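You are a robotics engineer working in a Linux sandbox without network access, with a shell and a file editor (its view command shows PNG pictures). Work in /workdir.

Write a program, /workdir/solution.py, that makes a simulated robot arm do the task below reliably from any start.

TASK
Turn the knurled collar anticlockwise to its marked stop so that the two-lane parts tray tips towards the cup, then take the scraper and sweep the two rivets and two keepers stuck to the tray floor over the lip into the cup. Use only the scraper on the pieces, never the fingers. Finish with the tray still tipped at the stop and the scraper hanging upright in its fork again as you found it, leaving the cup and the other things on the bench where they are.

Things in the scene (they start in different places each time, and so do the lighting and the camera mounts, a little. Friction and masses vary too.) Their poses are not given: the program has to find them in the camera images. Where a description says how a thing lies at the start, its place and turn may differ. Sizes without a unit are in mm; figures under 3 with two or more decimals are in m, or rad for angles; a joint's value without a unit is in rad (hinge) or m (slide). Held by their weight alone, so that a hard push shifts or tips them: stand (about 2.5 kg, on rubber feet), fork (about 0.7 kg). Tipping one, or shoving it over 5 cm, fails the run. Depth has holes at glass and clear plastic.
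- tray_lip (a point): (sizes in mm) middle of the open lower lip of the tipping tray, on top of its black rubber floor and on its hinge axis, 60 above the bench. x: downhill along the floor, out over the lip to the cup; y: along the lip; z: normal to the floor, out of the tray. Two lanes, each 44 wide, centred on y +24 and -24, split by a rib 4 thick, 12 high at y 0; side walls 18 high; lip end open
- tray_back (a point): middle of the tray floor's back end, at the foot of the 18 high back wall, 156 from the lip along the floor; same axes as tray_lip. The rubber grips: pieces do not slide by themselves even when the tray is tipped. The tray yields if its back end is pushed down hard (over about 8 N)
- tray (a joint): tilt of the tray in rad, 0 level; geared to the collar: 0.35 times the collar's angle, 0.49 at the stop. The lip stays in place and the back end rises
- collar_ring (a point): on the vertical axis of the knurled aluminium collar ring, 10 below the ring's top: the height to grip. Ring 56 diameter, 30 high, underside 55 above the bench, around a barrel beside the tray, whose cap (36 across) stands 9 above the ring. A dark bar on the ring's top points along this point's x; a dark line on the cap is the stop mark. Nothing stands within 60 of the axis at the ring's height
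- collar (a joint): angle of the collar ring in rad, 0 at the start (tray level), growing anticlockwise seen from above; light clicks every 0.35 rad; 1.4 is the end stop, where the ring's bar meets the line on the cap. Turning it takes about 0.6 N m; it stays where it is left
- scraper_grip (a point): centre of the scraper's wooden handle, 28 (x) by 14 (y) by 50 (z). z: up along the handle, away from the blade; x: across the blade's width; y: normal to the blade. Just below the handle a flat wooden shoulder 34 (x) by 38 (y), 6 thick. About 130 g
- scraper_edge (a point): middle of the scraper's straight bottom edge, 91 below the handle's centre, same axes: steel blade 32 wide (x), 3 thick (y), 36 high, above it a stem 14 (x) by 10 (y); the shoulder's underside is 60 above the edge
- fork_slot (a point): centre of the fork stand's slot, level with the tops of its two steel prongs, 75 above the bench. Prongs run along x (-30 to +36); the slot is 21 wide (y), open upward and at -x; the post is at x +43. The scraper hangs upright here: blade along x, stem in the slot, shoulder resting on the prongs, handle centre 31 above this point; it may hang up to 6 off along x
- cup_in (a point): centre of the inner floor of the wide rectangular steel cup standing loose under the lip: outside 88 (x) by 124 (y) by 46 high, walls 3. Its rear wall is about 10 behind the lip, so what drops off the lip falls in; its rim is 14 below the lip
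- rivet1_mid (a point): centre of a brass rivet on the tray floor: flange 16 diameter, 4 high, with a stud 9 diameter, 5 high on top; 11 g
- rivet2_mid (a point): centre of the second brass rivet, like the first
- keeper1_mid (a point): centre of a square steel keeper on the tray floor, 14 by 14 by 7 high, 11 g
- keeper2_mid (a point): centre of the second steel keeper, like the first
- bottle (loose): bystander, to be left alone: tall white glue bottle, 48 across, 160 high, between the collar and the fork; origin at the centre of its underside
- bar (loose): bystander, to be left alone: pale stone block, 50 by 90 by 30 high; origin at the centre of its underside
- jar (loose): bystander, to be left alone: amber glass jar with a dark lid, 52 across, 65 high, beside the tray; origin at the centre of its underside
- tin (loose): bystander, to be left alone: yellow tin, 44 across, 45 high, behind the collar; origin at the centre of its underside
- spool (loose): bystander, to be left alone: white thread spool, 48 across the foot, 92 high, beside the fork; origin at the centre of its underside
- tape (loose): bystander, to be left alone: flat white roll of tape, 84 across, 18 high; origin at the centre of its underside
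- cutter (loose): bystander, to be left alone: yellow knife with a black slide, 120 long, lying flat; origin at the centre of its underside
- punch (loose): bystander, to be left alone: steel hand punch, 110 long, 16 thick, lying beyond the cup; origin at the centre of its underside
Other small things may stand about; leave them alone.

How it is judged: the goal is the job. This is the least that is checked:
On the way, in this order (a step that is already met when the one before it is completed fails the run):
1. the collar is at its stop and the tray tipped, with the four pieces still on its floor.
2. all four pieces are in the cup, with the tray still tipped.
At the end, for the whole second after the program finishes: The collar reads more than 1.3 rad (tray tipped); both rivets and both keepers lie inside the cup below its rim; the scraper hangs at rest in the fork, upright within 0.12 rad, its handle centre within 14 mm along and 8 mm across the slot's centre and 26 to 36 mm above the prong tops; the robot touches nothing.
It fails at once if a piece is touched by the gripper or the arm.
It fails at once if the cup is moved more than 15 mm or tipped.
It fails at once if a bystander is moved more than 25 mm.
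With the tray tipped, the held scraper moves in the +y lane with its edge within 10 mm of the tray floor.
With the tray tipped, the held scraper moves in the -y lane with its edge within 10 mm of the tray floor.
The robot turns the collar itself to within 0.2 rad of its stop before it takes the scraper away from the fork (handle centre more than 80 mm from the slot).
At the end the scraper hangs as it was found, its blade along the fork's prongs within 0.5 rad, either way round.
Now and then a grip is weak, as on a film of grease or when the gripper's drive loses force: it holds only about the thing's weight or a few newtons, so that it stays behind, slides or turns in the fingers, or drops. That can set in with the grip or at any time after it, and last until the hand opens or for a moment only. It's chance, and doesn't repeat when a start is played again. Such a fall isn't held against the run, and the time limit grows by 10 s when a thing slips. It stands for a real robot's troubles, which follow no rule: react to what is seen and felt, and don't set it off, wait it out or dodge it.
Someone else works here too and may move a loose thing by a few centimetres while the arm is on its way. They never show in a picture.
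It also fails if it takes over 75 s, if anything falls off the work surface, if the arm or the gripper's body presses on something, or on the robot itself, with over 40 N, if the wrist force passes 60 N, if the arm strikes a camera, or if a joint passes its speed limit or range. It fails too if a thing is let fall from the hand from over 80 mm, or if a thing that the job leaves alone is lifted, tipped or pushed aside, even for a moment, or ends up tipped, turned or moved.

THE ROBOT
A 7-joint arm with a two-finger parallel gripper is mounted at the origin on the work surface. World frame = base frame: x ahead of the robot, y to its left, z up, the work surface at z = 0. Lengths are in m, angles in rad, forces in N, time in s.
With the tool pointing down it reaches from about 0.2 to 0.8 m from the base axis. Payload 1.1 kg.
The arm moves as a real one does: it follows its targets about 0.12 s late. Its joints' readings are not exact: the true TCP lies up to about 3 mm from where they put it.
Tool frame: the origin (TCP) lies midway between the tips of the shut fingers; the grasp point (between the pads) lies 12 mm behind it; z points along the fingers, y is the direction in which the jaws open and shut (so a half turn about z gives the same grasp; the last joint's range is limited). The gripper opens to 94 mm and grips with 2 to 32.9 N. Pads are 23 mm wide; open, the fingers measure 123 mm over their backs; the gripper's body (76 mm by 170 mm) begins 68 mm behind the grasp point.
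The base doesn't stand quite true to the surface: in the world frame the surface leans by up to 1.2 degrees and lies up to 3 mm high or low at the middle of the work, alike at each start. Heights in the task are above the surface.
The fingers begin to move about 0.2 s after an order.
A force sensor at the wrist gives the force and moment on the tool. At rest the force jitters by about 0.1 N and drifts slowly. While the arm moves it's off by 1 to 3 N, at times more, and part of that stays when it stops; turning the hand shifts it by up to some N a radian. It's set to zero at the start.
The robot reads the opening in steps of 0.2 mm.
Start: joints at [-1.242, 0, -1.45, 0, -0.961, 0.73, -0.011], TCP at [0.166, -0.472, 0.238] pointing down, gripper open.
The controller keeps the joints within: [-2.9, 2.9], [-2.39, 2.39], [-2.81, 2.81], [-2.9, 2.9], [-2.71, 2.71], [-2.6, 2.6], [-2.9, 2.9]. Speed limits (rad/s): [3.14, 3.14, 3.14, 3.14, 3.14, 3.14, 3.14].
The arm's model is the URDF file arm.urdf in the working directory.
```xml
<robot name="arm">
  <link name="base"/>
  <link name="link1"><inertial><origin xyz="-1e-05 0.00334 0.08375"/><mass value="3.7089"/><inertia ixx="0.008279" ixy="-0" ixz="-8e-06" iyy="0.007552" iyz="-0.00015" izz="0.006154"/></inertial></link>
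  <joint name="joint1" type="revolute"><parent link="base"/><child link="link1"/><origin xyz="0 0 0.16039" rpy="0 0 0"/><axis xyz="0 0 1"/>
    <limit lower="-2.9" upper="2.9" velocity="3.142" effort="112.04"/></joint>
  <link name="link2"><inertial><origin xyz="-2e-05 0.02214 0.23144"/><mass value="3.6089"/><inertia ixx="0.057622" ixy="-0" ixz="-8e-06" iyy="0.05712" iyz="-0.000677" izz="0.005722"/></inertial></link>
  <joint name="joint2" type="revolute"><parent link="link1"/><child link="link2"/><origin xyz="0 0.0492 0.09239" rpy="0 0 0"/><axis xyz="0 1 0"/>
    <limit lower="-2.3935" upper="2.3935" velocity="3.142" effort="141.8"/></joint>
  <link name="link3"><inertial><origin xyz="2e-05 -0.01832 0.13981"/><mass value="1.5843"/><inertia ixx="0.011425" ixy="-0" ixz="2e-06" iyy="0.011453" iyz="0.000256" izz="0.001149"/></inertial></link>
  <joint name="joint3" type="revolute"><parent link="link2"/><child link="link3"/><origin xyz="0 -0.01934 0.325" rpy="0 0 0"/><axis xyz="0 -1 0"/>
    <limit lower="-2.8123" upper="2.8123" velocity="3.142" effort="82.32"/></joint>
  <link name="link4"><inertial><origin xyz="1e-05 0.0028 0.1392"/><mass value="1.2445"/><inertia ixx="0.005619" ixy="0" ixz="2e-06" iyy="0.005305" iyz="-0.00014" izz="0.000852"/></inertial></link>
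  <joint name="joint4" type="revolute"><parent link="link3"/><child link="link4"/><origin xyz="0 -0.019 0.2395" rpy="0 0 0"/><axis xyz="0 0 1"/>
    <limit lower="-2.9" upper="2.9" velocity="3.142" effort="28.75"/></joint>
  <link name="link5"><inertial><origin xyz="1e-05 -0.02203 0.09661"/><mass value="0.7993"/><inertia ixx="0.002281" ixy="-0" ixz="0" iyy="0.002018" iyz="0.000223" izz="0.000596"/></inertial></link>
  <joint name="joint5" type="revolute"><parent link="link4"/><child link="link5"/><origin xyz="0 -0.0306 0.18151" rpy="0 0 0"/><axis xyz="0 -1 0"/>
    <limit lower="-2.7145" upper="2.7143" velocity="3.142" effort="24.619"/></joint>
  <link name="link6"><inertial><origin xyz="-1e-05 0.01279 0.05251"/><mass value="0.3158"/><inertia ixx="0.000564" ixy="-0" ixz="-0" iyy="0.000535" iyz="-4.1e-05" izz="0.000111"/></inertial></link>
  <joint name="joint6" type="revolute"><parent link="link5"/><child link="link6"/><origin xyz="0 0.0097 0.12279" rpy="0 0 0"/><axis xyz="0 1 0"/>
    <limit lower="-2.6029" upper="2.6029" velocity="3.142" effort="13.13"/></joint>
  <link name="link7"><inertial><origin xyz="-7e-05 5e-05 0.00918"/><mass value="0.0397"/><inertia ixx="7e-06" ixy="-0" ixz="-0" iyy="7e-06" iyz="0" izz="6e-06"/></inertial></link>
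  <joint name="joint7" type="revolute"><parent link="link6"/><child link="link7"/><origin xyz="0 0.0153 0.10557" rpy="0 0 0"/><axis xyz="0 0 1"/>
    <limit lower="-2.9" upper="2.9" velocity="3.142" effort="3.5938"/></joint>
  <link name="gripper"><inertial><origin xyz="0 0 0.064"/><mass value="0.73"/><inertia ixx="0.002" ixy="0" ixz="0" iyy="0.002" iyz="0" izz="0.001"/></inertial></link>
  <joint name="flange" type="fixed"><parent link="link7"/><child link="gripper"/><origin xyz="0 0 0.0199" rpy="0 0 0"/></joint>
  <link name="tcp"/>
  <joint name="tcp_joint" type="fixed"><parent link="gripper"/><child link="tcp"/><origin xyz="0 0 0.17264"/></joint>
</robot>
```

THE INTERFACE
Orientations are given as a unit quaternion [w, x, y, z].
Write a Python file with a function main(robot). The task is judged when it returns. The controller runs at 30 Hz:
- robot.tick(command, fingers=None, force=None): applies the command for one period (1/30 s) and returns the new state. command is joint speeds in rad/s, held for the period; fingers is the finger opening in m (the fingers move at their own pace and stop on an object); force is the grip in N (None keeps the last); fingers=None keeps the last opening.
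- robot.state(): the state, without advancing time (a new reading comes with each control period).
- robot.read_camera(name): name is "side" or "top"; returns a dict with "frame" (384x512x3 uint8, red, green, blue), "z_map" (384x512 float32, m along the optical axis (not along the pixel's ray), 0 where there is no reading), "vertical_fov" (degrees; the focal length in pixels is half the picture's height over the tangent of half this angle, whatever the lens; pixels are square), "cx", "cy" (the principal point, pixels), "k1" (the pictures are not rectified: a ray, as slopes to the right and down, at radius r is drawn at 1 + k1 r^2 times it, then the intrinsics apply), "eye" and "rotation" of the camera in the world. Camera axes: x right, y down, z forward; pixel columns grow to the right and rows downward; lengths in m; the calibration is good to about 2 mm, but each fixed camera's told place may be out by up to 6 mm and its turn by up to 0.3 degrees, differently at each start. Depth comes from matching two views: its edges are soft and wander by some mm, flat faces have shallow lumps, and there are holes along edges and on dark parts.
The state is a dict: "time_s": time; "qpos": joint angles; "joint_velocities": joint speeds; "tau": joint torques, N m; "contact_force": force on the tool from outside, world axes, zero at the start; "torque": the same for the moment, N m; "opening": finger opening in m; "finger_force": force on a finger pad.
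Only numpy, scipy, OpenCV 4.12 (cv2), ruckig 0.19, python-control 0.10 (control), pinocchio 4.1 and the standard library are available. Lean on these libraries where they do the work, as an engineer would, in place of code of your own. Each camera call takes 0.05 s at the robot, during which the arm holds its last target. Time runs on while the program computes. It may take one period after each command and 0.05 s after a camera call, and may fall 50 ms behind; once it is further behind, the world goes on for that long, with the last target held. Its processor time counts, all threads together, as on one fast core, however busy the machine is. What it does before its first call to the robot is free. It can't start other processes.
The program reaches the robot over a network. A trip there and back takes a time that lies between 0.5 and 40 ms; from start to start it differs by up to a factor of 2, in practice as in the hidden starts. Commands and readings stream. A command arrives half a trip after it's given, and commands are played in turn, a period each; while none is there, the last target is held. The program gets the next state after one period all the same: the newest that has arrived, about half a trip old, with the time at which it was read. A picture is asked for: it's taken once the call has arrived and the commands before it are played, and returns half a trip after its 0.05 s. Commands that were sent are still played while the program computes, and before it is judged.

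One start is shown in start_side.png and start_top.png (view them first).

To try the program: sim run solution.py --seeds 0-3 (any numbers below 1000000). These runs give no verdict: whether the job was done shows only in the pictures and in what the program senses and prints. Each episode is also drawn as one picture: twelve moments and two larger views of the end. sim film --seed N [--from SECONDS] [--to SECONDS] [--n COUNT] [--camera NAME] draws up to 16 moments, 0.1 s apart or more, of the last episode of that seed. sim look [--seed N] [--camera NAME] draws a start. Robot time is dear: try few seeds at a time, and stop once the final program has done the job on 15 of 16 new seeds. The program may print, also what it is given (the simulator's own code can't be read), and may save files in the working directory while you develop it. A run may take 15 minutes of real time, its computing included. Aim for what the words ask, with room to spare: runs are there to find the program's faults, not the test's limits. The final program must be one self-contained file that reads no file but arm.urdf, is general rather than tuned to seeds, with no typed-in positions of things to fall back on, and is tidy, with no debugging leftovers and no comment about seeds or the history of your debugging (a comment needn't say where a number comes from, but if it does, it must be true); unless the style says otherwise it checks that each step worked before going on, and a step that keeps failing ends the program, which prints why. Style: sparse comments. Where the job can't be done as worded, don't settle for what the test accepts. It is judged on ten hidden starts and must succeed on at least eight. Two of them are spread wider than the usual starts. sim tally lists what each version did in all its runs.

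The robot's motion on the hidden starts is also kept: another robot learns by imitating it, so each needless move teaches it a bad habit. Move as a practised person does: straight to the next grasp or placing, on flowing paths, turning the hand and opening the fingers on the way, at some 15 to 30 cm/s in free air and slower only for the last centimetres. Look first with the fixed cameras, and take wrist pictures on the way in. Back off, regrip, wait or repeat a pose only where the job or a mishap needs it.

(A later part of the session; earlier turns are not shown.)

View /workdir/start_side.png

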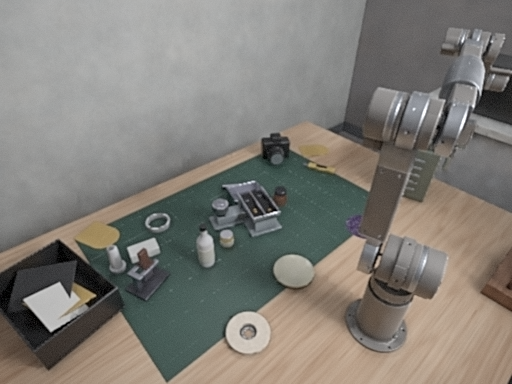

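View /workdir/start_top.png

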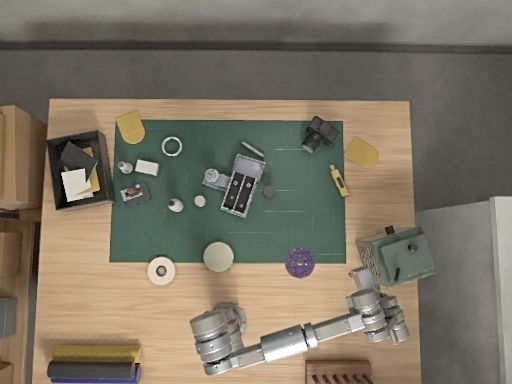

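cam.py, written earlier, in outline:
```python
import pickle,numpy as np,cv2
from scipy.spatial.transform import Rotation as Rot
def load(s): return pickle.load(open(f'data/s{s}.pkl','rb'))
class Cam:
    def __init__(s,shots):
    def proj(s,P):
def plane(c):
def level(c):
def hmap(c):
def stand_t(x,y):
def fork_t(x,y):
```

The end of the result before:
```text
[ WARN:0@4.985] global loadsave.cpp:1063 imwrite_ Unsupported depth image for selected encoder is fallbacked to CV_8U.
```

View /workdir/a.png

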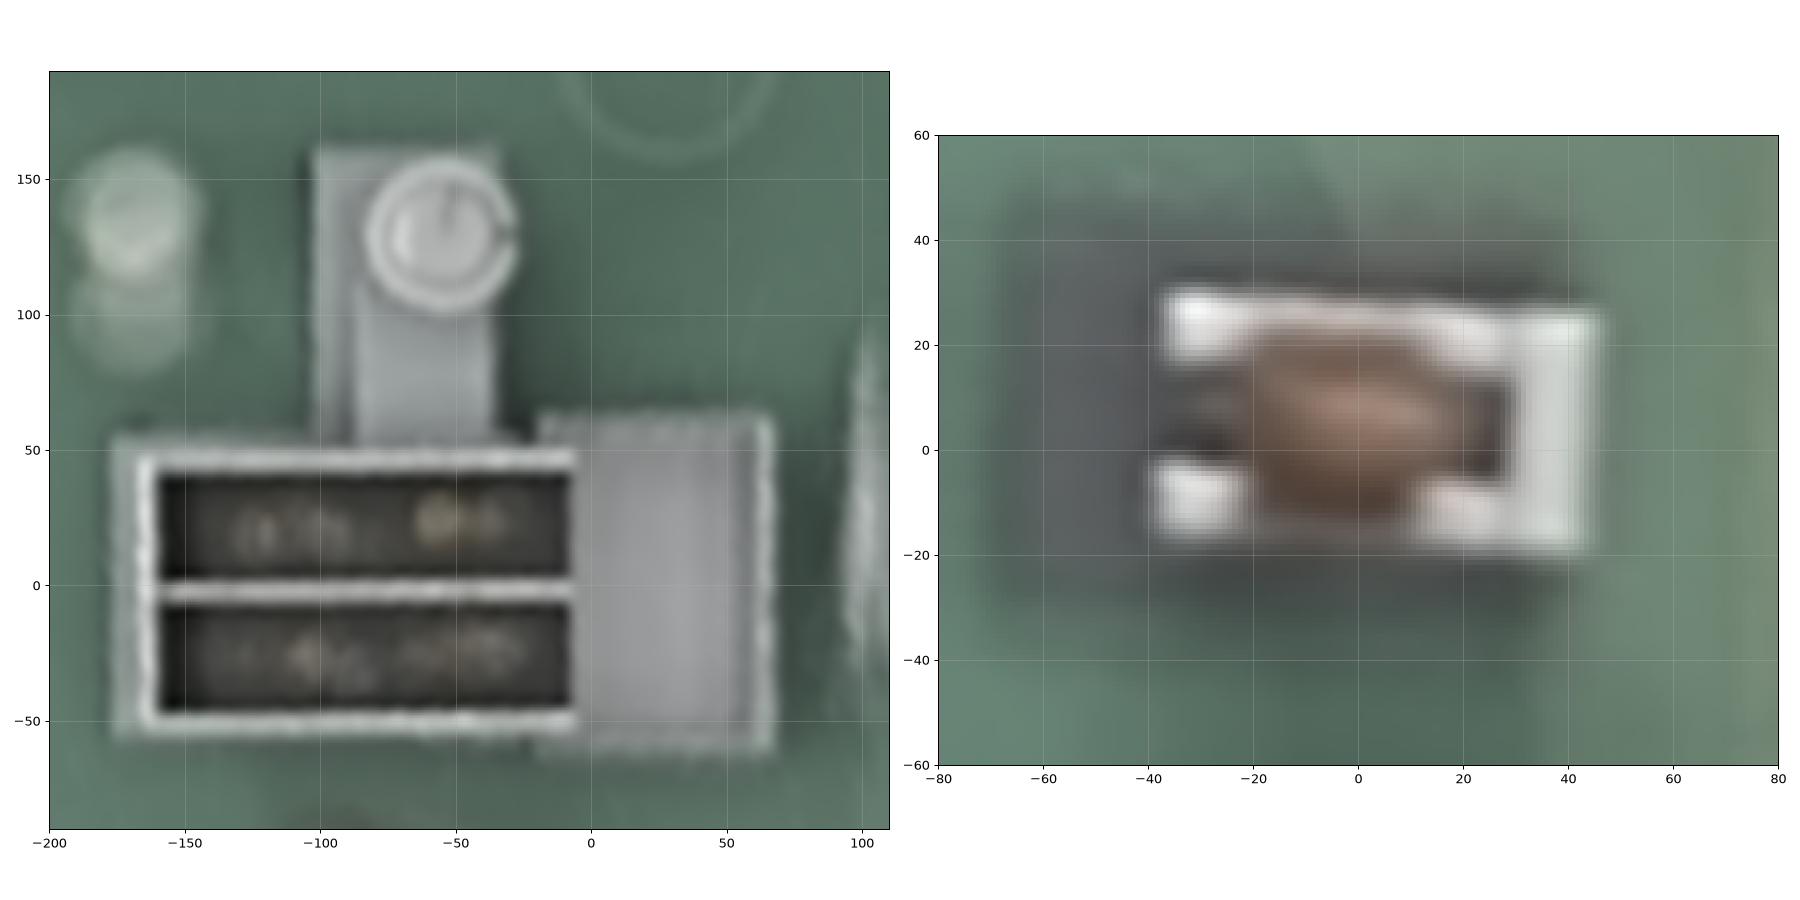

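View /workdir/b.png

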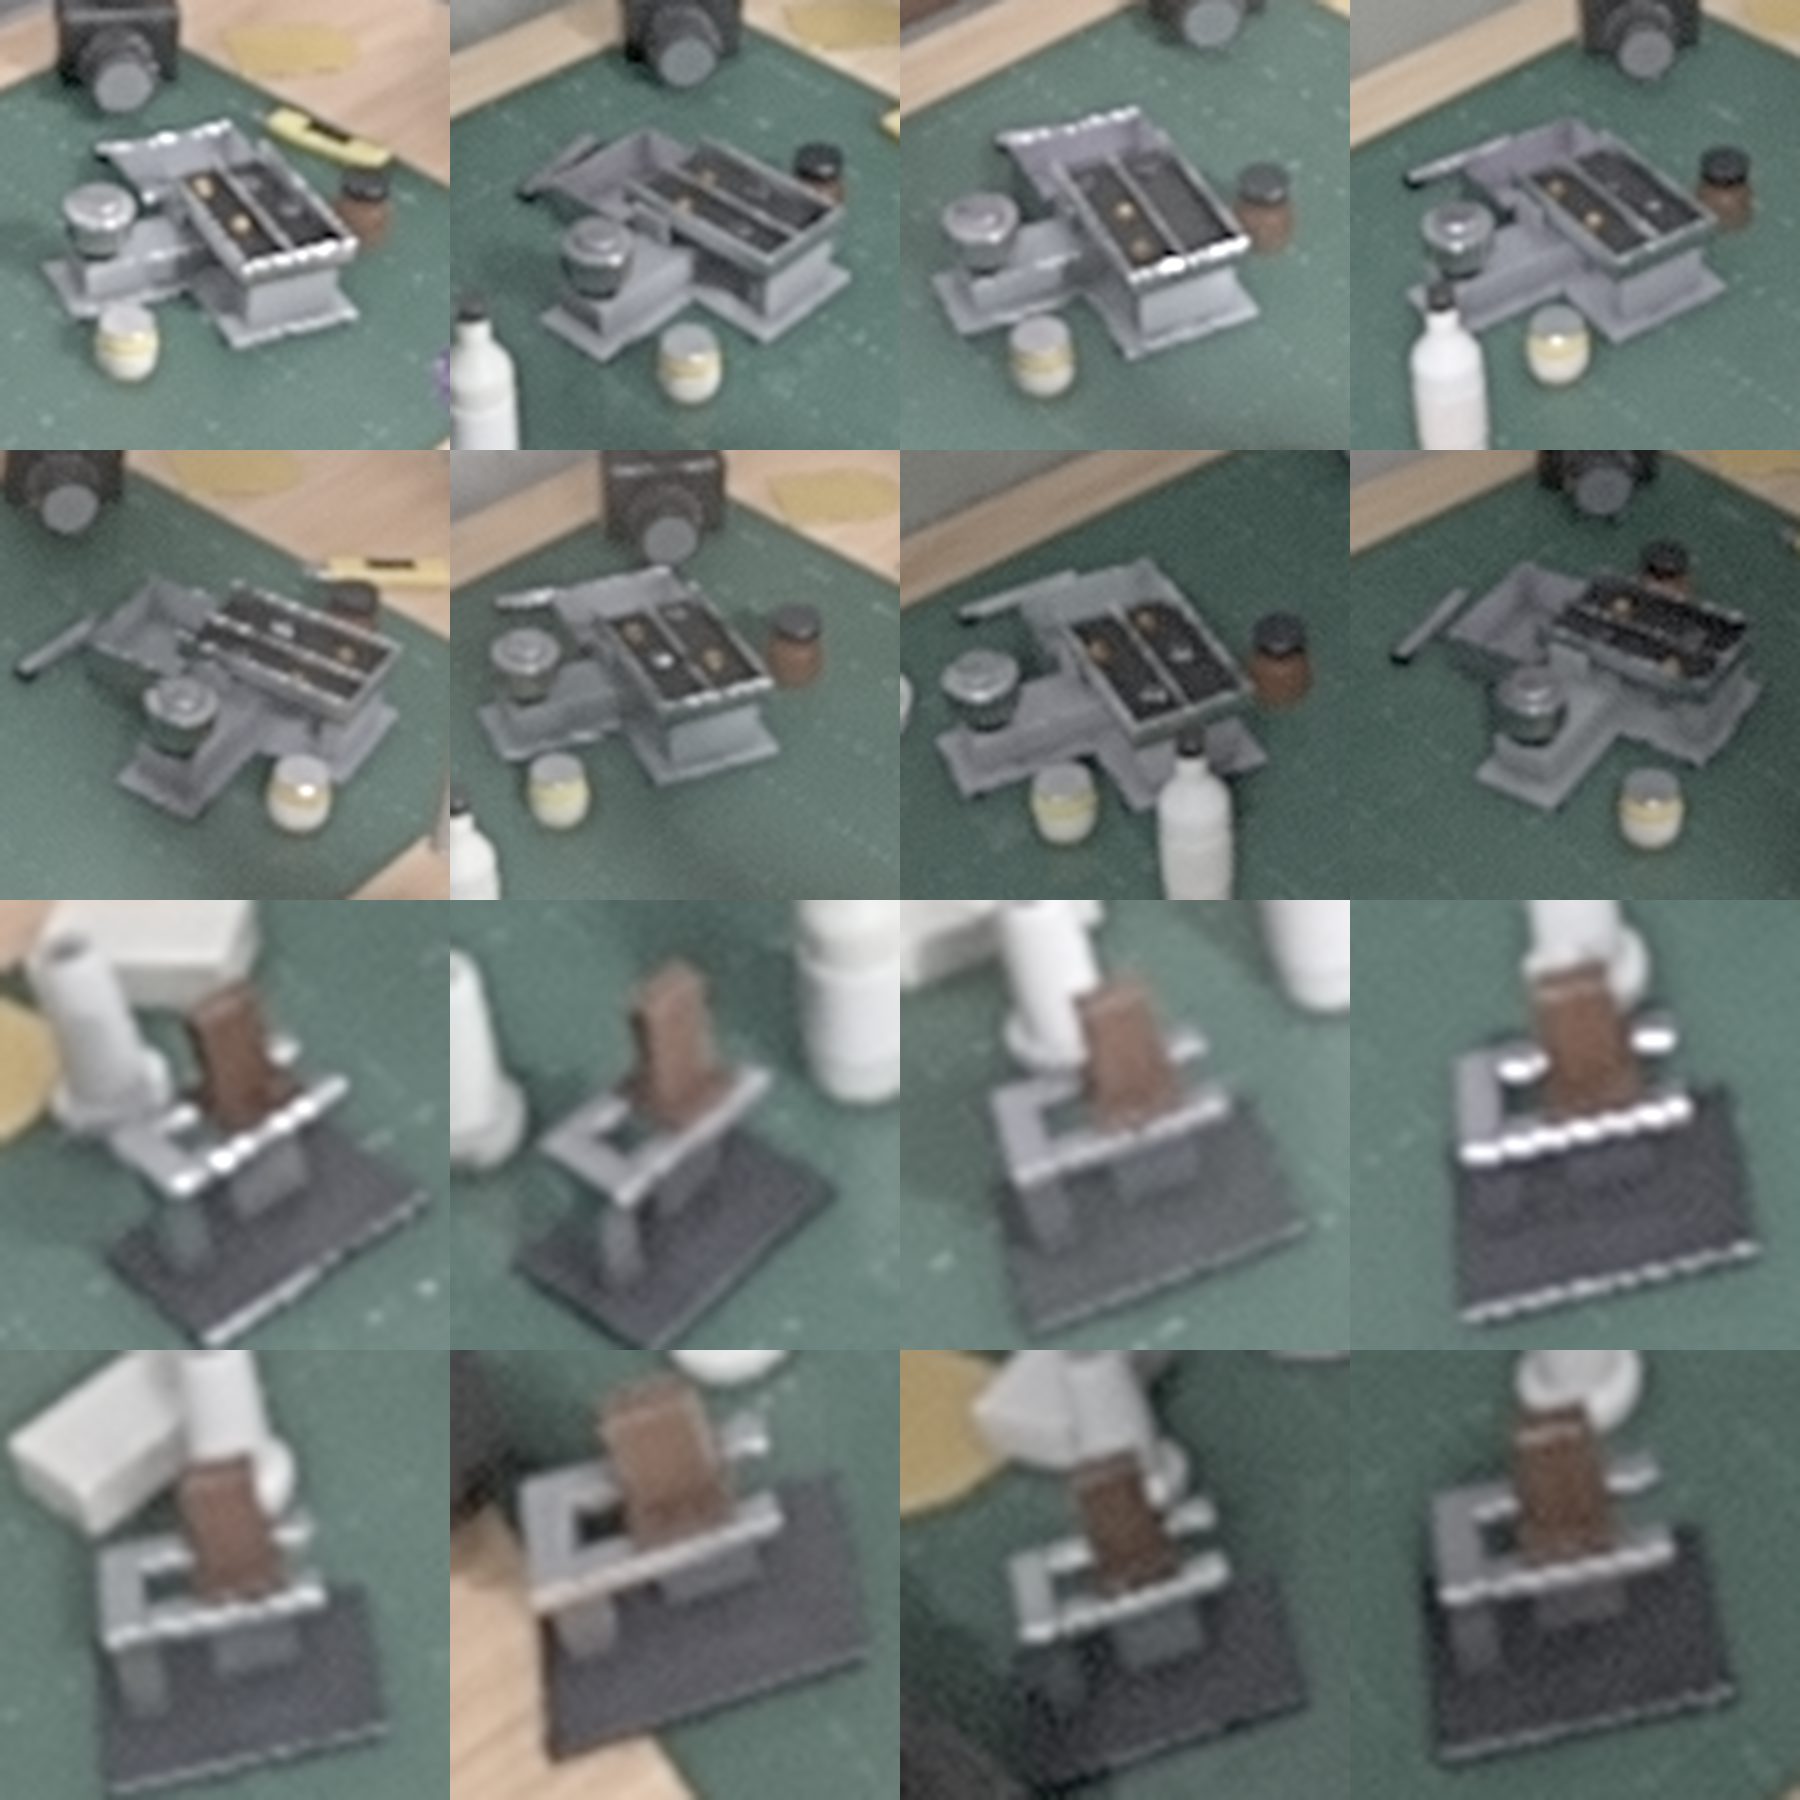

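```bash
cd /workdir; cat > fit.py <<'E'
import os
os.environ['OPENBLAS_NUM_THREADS']='1'
from cam import *
cv2.setNumThreads(1)
SS=5
def pose(x=0,y=0,z=0,yaw=0,pitch=0):
    T=np.eye(4); T[:3,:3]=Rot.from_euler('ZY',[yaw,pitch]).as_matrix(); T[:3,3]=x,y,z; return T
def prism(o,z0,z1,mat):
    o=np.asarray(o,float); n=len(o)
    return np.r_[np.c_[o,np.full(n,z0)],np.c_[o,np.full(n,z1)]]/1e3,mat
def box(x0,x1,y0,y1,z0,z1,mat): return prism([(x0,y0),(x1,y0),(x1,y1),(x0,y1)],z0,z1,mat)
def disc(x,y,r,z0,z1,mat):
    a=np.arange(12)*np.pi/6; r*=1.023
    return prism(np.c_[x+r*np.cos(a),y+r*np.sin(a)],z0,z1,mat)
def placed(T,parts): return [(v@T[:3,:3].T+T[:3,3],m) for v,m in parts]
from functools import cache
@cache
def faces(n):
    f=[list(range(n,2*n)),list(range(n-1,-1,-1))]+[[i,(i+1)%n,n+(i+1)%n,n+i] for i in range(n)]
    return [np.array(x) for x in f],np.array([x[:3] for x in f])
def draw(c,parts,org,size,ids):
    lab=np.zeros((size[1]*SS,size[0]*SS),np.uint8)
    for v,m in parts:
        uv=(c.proj(v)-org+.5)*SS-.5; fs,tri=faces(len(v)//2)
        a,b=uv[tri[:,1]]-uv[tri[:,0]],uv[tri[:,2]]-uv[tri[:,1]]
        p=np.round(uv*16).astype(np.int32)
        for k in np.flatnonzero(a[:,0]*b[:,1]<a[:,1]*b[:,0]):
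            cv2.fillConvexPoly(lab,p[fs[k]],ids.setdefault((m,k),len(ids)+1),cv2.LINE_8,4)
    return lab
SIG=.7
def blur(a): return cv2.GaussianBlur(a,(5,5),SIG)
class Patch:
    def __init__(s,c,parts,margin=5):
        uv=c.proj(np.vstack([v for v,_ in parts])); s.c=c
        s.org=np.floor(uv.min(0)-margin).astype(int); e=np.ceil(uv.max(0)+margin).astype(int); s.size=e-s.org
        s.im=c.rgb[s.org[1]:e[1],s.org[0]:e[0]]; s.ids={}
        s.cell=(np.arange(s.size[1]*SS)//SS)[:,None]*s.size[0]+np.arange(s.size[0]*SS)//SS
        s.w=np.ones(s.size.prod(),np.float32)
    def cover(s,parts):
        lab=draw(s.c,parts,s.org,s.size,s.ids); n=len(s.ids)+1
        A=np.bincount((s.cell*n+lab).ravel(),minlength=s.size.prod()*n).astype(np.float32)/SS**2
        return blur(A.reshape(s.size[1],s.size[0],n)).reshape(-1,n)
    def solve(s,parts):
        A=s.cover(parts); y=s.im.reshape(-1,3)
        near=cv2.dilate((A[:,0]<.7).astype(np.uint8).reshape(s.size[::-1]),np.ones((5,5))).ravel()
        for _ in range(2):
            Aw=A*(s.w*near)[:,None]; H=Aw.T@A+.05*np.eye(A.shape[1]); col=np.linalg.solve(H,Aw.T@(y-100))+100
            r=y-A@col; e=(r**2).mean(1); s.w=1/(1+e/12**2)
        s.col=np.full((256,1,3),100,np.float32); s.col[:len(col),0]=col
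        s.A,s.H,s.r,s.W=A,H,r,s.w*near
        return (np.log1p(e/12**2)*near).sum()/near.sum()
    def paint(s,parts):
        lab=draw(s.c,parts,s.org,s.size,s.ids)
        return blur(cv2.resize(cv2.LUT(cv2.merge([lab]*3),s.col),tuple(s.size),interpolation=cv2.INTER_AREA)).reshape(-1,3)
    def normal(s,model,p,steps):
        cost=s.solve(model(p)); J=[]
        for d in np.diag(steps):
            j=(s.paint(model(p+d))-s.paint(model(p-d)))/2
            J.append(j-s.A@np.linalg.solve(s.H,s.A.T@(j*s.W[:,None])))
        J=np.array(J); Jw=(J*s.W[:,None]).reshape(len(p),-1)
        return Jw@J.reshape(len(p),-1).T,Jw@s.r.ravel(),cost
def refine(c,model,p,steps,n=8):
    p=np.array(p,float); steps=np.array(steps); pt=Patch(c,model(p))
    for i in range(n):
        H,g,cost=pt.normal(model,p,steps); d=np.clip(1.3*np.linalg.solve(H+50*np.eye(len(p)),g),-3,3); p+=d*steps
        if abs(d).max()<.08: break
    return p,cost,pt,i
S=dict(cx=-52,cy=131,bx0=-165,bx1=-15,by=56,bz=8,ax0=-88,ax1=-18,ay=166,gx0=-76,gx1=-28,gy=155,gz=38,wt=3,bw=3,fb=54,px0=-150,px1=-135,py=40)
def stand(p,S=S,tilt=0):
    g=lambda *k:[S[x] for x in k]
    cx,cy,bx0,bx1,by,bz,ax0,ax1,ay,gx0,gx1,gy,gz,wt,bw,fb,px0,px1,py=S.values()
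    cup=[box(-10+p[3]*1e3,78+p[3]*1e3,-62+p[4]*1e3,62+p[4]*1e3,0,46,'cup')]
    base=[box(bx0,bx1,-by,by,2,bz,'base'),box(ax0,ax1,by,ay,2,bz,'base'),box(px0,px1,-py,py,bz,fb,'rest'),box(gx0,gx1,30,gy,bz,gz,'gear')]
    tray=[box(-156,0,-46,46,fb-60,0,'floor'),box(-156,0,-46-wt,-46,fb-60,18,'wall'),box(-156,0,-2,2,0,12,'wall'),box(-156,0,46,46+wt,fb-60,18,'wall'),box(-156-bw,-156,-46-wt,46+wt,fb-60,18,'back')]
    col=[disc(cx,cy,18,gz,55,'barrel'),disc(cx,cy,28,55,85,'ring'),disc(cx,cy,18,85,94,'cap')]
    return placed(pose(p[0],p[1],0,p[2]),cup+base+placed(pose(z=.06,pitch=tilt),tray)+col)
F=dict(bx0=-50,bx1=55,by=38,bz=8,py=22,pz=69,x1=50,qy=8,qx0=36,qx1=50)
def scraper():
    return [box(-16,16,-1.5,1.5,-91,-55,'blade'),box(-7,7,-5,5,-55,-31,'stem'),box(-17,17,-19,19,-31,-25,'shoulder'),box(-14,14,-7,7,-25,25,'handle')]
def fork(p,F=F):
    bx0,bx1,by,bz,py,pz,x1,qy,qx0,qx1=F.values()
    sc=placed(pose(p[3],0,.106),scraper())
    return placed(pose(p[0],p[1],0,p[2]),[box(bx0,bx1,-by,by,0,bz,'foot'),box(qx0,qx1,-qy,qy,bz,pz,'post')]+sc[:2]+[box(-30,36,-py,-10.5,pz,75,'prong'),box(-30,36,10.5,py,pz,75,'prong'),box(36,x1,-py,py,pz,75,'yoke')]+sc[2:])
def show(pts,fn,k=7):
    t=[]
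    for pt in pts:
        sh=pt.im.shape; a=np.vstack([pt.im,pt.im-pt.r.reshape(sh),128+pt.r.reshape(sh)*2*(pt.W>0).reshape(sh[:2])[...,None]])
        t.append(cv2.resize(a,(300,900),interpolation=cv2.INTER_CUBIC))
    n=len(t)//2
    cv2.imwrite(fn,np.vstack([np.hstack(t[:n]),np.hstack(t[n:])])[...,::-1].clip(0,255).astype(np.uint8))
E
cat > shape.py <<'E'
from fit import *
import time,sys
np.set_printoptions(precision=2,suppress=True,linewidth=200)
co=pickle.load(open('data/coarse.pkl','rb'))
seeds=[s for s in range(16) if s!=1]
cams={(s,n):level(Cam(load(s)[n])) for n in('top','side') for s in seeds}
k=int(sys.argv[1])
fn,D,st,ex=((stand,S,[.001,.001,.01,.001,.001],[0,0]),(fork,F,[.001,.001,.025,.001],[0]))[k]
ps={}
for (s,n),c in cams.items():
    if n=='top':
        p=np.r_[co[s][k],ex]
        if k==0: p[:2]-=.006*np.array([np.cos(p[2]),np.sin(p[2])])
    else:
        best=[]
        for dx in(-.008,0,.008):
            for dy in(-.008,0,.008):
                p=ps[s,'top'].copy(); p[:2]+=dx,dy; p,cost,_,_=refine(c,fn,p,st,3); best.append((cost,tuple(p)))
        p=min(best)[1]
    ps[s,n]=refine(c,fn,p,st,12)[0]
for it in range(10):
    HH=0;gg=0;cs=[]
    for key,c in cams.items():
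        m=len(st); mod=lambda p:fn(p[:m],dict(zip(D,p[m:])))
        p=np.r_[ps[key],list(D.values())]; steps=np.r_[st,np.ones(len(D))]
        pt=Patch(c,mod(p)); pt.solve(mod(p)); H,g,cost=pt.normal(mod,p,steps); cs.append(cost)
        Hi=np.linalg.inv(H[:m,:m]+50*np.eye(m))
        HH=HH+H[m:,m:]-H[m:,:m]@Hi@H[:m,m:]; gg=gg+g[m:]-H[m:,:m]@Hi@g[:m]
    d=np.clip(2*np.linalg.solve(HH+300*np.eye(len(D)),gg),-3,3)
    for kk,x in zip(D,d): D[kk]+=x
    pts={}
    for key,c in cams.items(): ps[key],_,pts[key],_=refine(c,fn,ps[key],st,4)
    print(np.mean(cs),{a:round(float(b),1) for a,b in D.items()})
for s in seeds:
    d=ps[s,'side']-ps[s,'top']; d[2]=np.degrees(d[2])/1e3
    print(s,ps[s,'top']*1e3,d*1e3)
show([pts[s,n] for n in('top','side') for s in (0,3,4,5,9,14)],'ab'[k]+'.png')
pickle.dump(ps,open(f'data/ps{k}.pkl','wb'))
E
python shape.py 0 > o0.txt & python shape.py 1 > o1.txt; wait; cat o0.txt o1.txt
```

View /workdir/a.png

View /workdir/b.png

```text
0.7440405501458344 {'cx': -51.5, 'cy': 130.4, 'bx0': -164.9, 'bx1': -15.6, 'by': 56.2, 'bz': 11.0, 'ax0': -86.1, 'ax1': -21.0, 'ay': 166.1, 'gx0': -79.0, 'gx1': -28.2, 'gy': 152.0, 'gz': 38.9, 'wt': 4.0, 'bw': 4.4, 'fb': 57.0, 'px0': -153.0, 'px1': -132.0, 'py': 40.0}
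0.7087037309520817 {'cx': -51.0, 'cy': 130.0, 'bx0': -164.8, 'bx1': -15.9, 'by': 56.2, 'bz': 12.3, 'ax0': -86.0, 'ax1': -21.9, 'ay': 165.8, 'gx0': -80.5, 'gx1': -28.2, 'gy': 150.9, 'gz': 38.8, 'wt': 4.4, 'bw': 5.2, 'fb': 59.0, 'px0': -154.8, 'px1': -129.0, 'py': 40.7}
0.7019169080697728 {'cx': -50.6, 'cy': 129.9, 'bx0': -164.5, 'bx1': -15.9, 'by': 56.1, 'bz': 12.5, 'ax0': -85.8, 'ax1': -21.9, 'ay': 165.7, 'gx0': -80.9, 'gx1': -28.3, 'gy': 150.8, 'gz': 38.9, 'wt': 4.4, 'bw': 5.1, 'fb': 58.8, 'px0': -154.8, 'px1': -126.0, 'py': 40.8}
0.7010782790502803 {'cx': -50.7, 'cy': 129.8, 'bx0': -164.6, 'bx1': -16.6, 'by': 56.1, 'bz': 12.7, 'ax0': -85.9, 'ax1': -22.0, 'ay': 165.6, 'gx0': -81.3, 'gx1': -28.3, 'gy': 150.9, 'gz': 39.0, 'wt': 4.5, 'bw': 5.3, 'fb': 59.3, 'px0': -154.8, 'px1': -123.0, 'py': 40.8}
0.7002246077524963 {'cx': -50.7, 'cy': 129.9, 'bx0': -164.5, 'bx1': -16.0, 'by': 56.2, 'bz': 12.6, 'ax0': -85.9, 'ax1': -21.8, 'ay': 165.5, 'gx0': -81.6, 'gx1': -28.4, 'gy': 151.1, 'gz': 39.0, 'wt': 4.5, 'bw': 5.1, 'fb': 58.5, 'px0': -154.5, 'px1': -120.0, 'py': 40.7}
0.6993005182409995 {'cx': -50.8, 'cy': 129.8, 'bx0': -164.6, 'bx1': -16.1, 'by': 56.2, 'bz': 12.1, 'ax0': -85.8, 'ax1': -21.7, 'ay': 165.7, 'gx0': -81.9, 'gx1': -28.4, 'gy': 150.9, 'gz': 39.0, 'wt': 4.5, 'bw': 5.3, 'fb': 59.6, 'px0': -154.3, 'px1': -117.0, 'py': 40.7}
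0.6984829636323193 {'cx': -50.7, 'cy': 129.8, 'bx0': -164.4, 'bx1': -16.6, 'by': 56.4, 'bz': 11.5, 'ax0': -85.7, 'ax1': -21.6, 'ay': 165.8, 'gx0': -82.2, 'gx1': -28.4, 'gy': 150.9, 'gz': 39.0, 'wt': 4.4, 'bw': 5.3, 'fb': 58.6, 'px0': -154.1, 'px1': -114.0, 'py': 40.8}
0.6979288427412311 {'cx': -50.7, 'cy': 129.7, 'bx0': -164.5, 'bx1': -18.0, 'by': 56.6, 'bz': 11.4, 'ax0': -85.6, 'ax1': -21.5, 'ay': 166.1, 'gx0': -82.6, 'gx1': -28.5, 'gy': 150.9, 'gz': 39.3, 'wt': 4.5, 'bw': 5.3, 'fb': 59.6, 'px0': -154.1, 'px1': -111.0, 'py': 40.9}
0.6971859931671188 {'cx': -50.8, 'cy': 129.8, 'bx0': -164.4, 'bx1': -18.0, 'by': 56.8, 'bz': 11.0, 'ax0': -85.5, 'ax1': -21.4, 'ay': 166.3, 'gx0': -82.9, 'gx1': -28.4, 'gy': 150.9, 'gz': 39.3, 'wt': 4.5, 'bw': 5.2, 'fb': 58.6, 'px0': -154.0, 'px1': -108.0, 'py': 40.7}
0.6961810029121362 {'cx': -50.8, 'cy': 129.7, 'bx0': -164.5, 'bx1': -17.9, 'by': 57.1, 'bz': 11.1, 'ax0': -85.5, 'ax1': -21.3, 'ay': 166.4, 'gx0': -83.5, 'gx1': -28.7, 'gy': 150.9, 'gz': 39.6, 'wt': 4.5, 'bw': 5.4, 'fb': 60.0, 'px0': -154.4, 'px1': -105.0, 'py': 41.0}
0 [ 559.14 -277.98 5908.57    0.75    3.62] [-4.87 -2.51  0.79  4.51 -0.68]
2 [ 569.28 -153.2  5967.26    1.9     0.69] [2.55 7.42 0.61 6.75 0.11]
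3 [ 584.17 -170.21   61.73   -2.32   -2.52] [-1.76  6.07 -0.53  1.81  4.29]
4 [ 609.1   -95.99 5957.99    1.72   -5.72] [2.53 0.88 0.72 6.9  3.29]
5 [ 629.32 -128.94 6114.9    -0.88   -0.96] [ 4.13 -1.54  0.38  0.62 -1.85]
6 [ 602.35 -249.56 6188.01    4.15    0.45] [ 2.52  8.24 -0.35  3.56  0.4 ]
7 [ 563.51 -185.29 6077.19   -1.91    1.79] [1.09 9.   0.17 6.46 1.59]
8 [ 620.76 -116.87  218.34    2.04   -3.68] [-7.55  0.8   0.15 11.91  2.52]
9 [ 499.72 -270.63  207.27    0.64    5.08] [-4.63  8.69  0.2  -1.68  2.61]
10 [ 587.39 -116.26 6009.99   -0.1    -4.2 ] [1.82 6.27 0.62 8.63 1.19]
11 [ 632.93 -219.08 5924.71   -3.87    1.26] [14.75  3.43  0.2   5.08 -0.9 ]
12 [ 658.37   40.65 6040.73    0.47   -4.77] [-3.92  2.82  0.45  1.43  0.94]
13 [ 631.22 -163.69 6103.48   -2.27    3.24] [-10.36   0.09   0.34   9.08  -0.28]
14 [ 583.76 -148.    282.26    1.79   -0.71] [ 7.58 -5.18  0.46 -0.4   2.73]
15 [ 560.6  -197.35 5939.24    0.69   -2.18] [-0.37 -3.75 -0.5   0.32 -0.56]
0.6192161801993629 {'bx0': -48.9, 'bx1': 57.9, 'by': 39.3, 'bz': 8.8, 'py': 22.1, 'pz': 69.2, 'x1': 49.2, 'qy': 10.4, 'qx0': 35.3, 'qx1': 52.1}
0.5864522163760318 {'bx0': -47.9, 'bx1': 60.9, 'by': 39.7, 'bz': 9.3, 'py': 22.1, 'pz': 69.5, 'x1': 49.1, 'qy': 13.3, 'qx0': 35.8, 'qx1': 54.6}
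0.5670181068442016 {'bx0': -46.9, 'bx1': 62.7, 'by': 39.9, 'bz': 9.9, 'py': 22.1, 'pz': 69.7, 'x1': 49.3, 'qy': 16.1, 'qx0': 36.1, 'qx1': 56.7}
0.5656476078640024 {'bx0': -46.7, 'bx1': 62.6, 'by': 40.2, 'bz': 10.8, 'py': 22.0, 'pz': 70.1, 'x1': 49.1, 'qy': 18.1, 'qx0': 36.2, 'qx1': 58.2}
0.5524574831409322 {'bx0': -46.5, 'bx1': 62.9, 'by': 40.4, 'bz': 11.5, 'py': 22.0, 'pz': 70.4, 'x1': 49.1, 'qy': 20.0, 'qx0': 35.9, 'qx1': 59.6}
0.5493766743820615 {'bx0': -46.5, 'bx1': 63.0, 'by': 40.5, 'bz': 11.8, 'py': 21.9, 'pz': 70.5, 'x1': 49.4, 'qy': 21.8, 'qx0': 35.0, 'qx1': 61.1}
0.5427355512016823 {'bx0': -46.3, 'bx1': 63.1, 'by': 40.6, 'bz': 12.2, 'py': 22.0, 'pz': 70.7, 'x1': 49.6, 'qy': 23.7, 'qx0': 33.6, 'qx1': 62.5}
0.5389998762519285 {'bx0': -46.3, 'bx1': 63.1, 'by': 40.7, 'bz': 12.3, 'py': 22.0, 'pz': 70.9, 'x1': 49.7, 'qy': 24.6, 'qx0': 32.0, 'qx1': 63.6}
0.5377438459420663 {'bx0': -46.2, 'bx1': 63.6, 'by': 40.7, 'bz': 12.8, 'py': 22.0, 'pz': 71.0, 'x1': 49.7, 'qy': 25.4, 'qx0': 30.2, 'qx1': 64.0}
0.5359283382007707 {'bx0': -46.5, 'bx1': 63.5, 'by': 40.8, 'bz': 12.4, 'py': 21.9, 'pz': 70.8, 'x1': 49.5, 'qy': 26.2, 'qx0': 28.5, 'qx1': 64.1}
0 [ 628.19  344.39 1694.7     1.97] [-4.86 -0.62  0.87  0.03]
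2 [ 589.06  402.15 1156.16  -10.84] [-3.38 -3.15 -0.63  7.41]
3 [ 442.21  234.4  1754.22   -1.04] [-2.24  6.27 -1.08 -0.33]
4 [ 507.63  325.89 1274.69    1.41] [-2.87  1.94 -2.2   0.46]
5 [ 378.59  325.65 1067.13    2.39] [-3.97  0.31 -0.3   0.36]
6 [ 413.01  360.12 1510.41   -7.02] [ 3.62 -3.66 -0.49 11.05]
7 [ 402.74  397.99 1588.73   -6.9 ] [-3.76  0.02 -1.48 10.25]
8 [ 560.51  326.1  1483.93    0.81] [-7.25 -2.3   0.72  2.68]
9 [ 505.33  334.54 1138.43   -0.54] [-10.95   6.19  -0.42   0.87]
10 [ 461.81  336.25 1735.55   -2.62] [-5.8   6.23 -0.78  1.1 ]
11 [ 388.09  480.31 1073.05  -14.89] [ 15.44  14.72  13.98 -23.4 ]
12 [ 589.3   410.87 1289.82  -10.1 ] [-9.02 -8.21 -0.84 11.32]
13 [ 358.25  282.91 1178.46   -2.61] [-9.7  -1.76 -0.23  1.16]
14 [ 339.    290.42 1084.31   -0.56] [-1.78 -4.78 -0.31  5.96]
15 [ 354.78  317.94 1893.01   -4.03] [-0.66 -2.2  -2.69  1.38]
```

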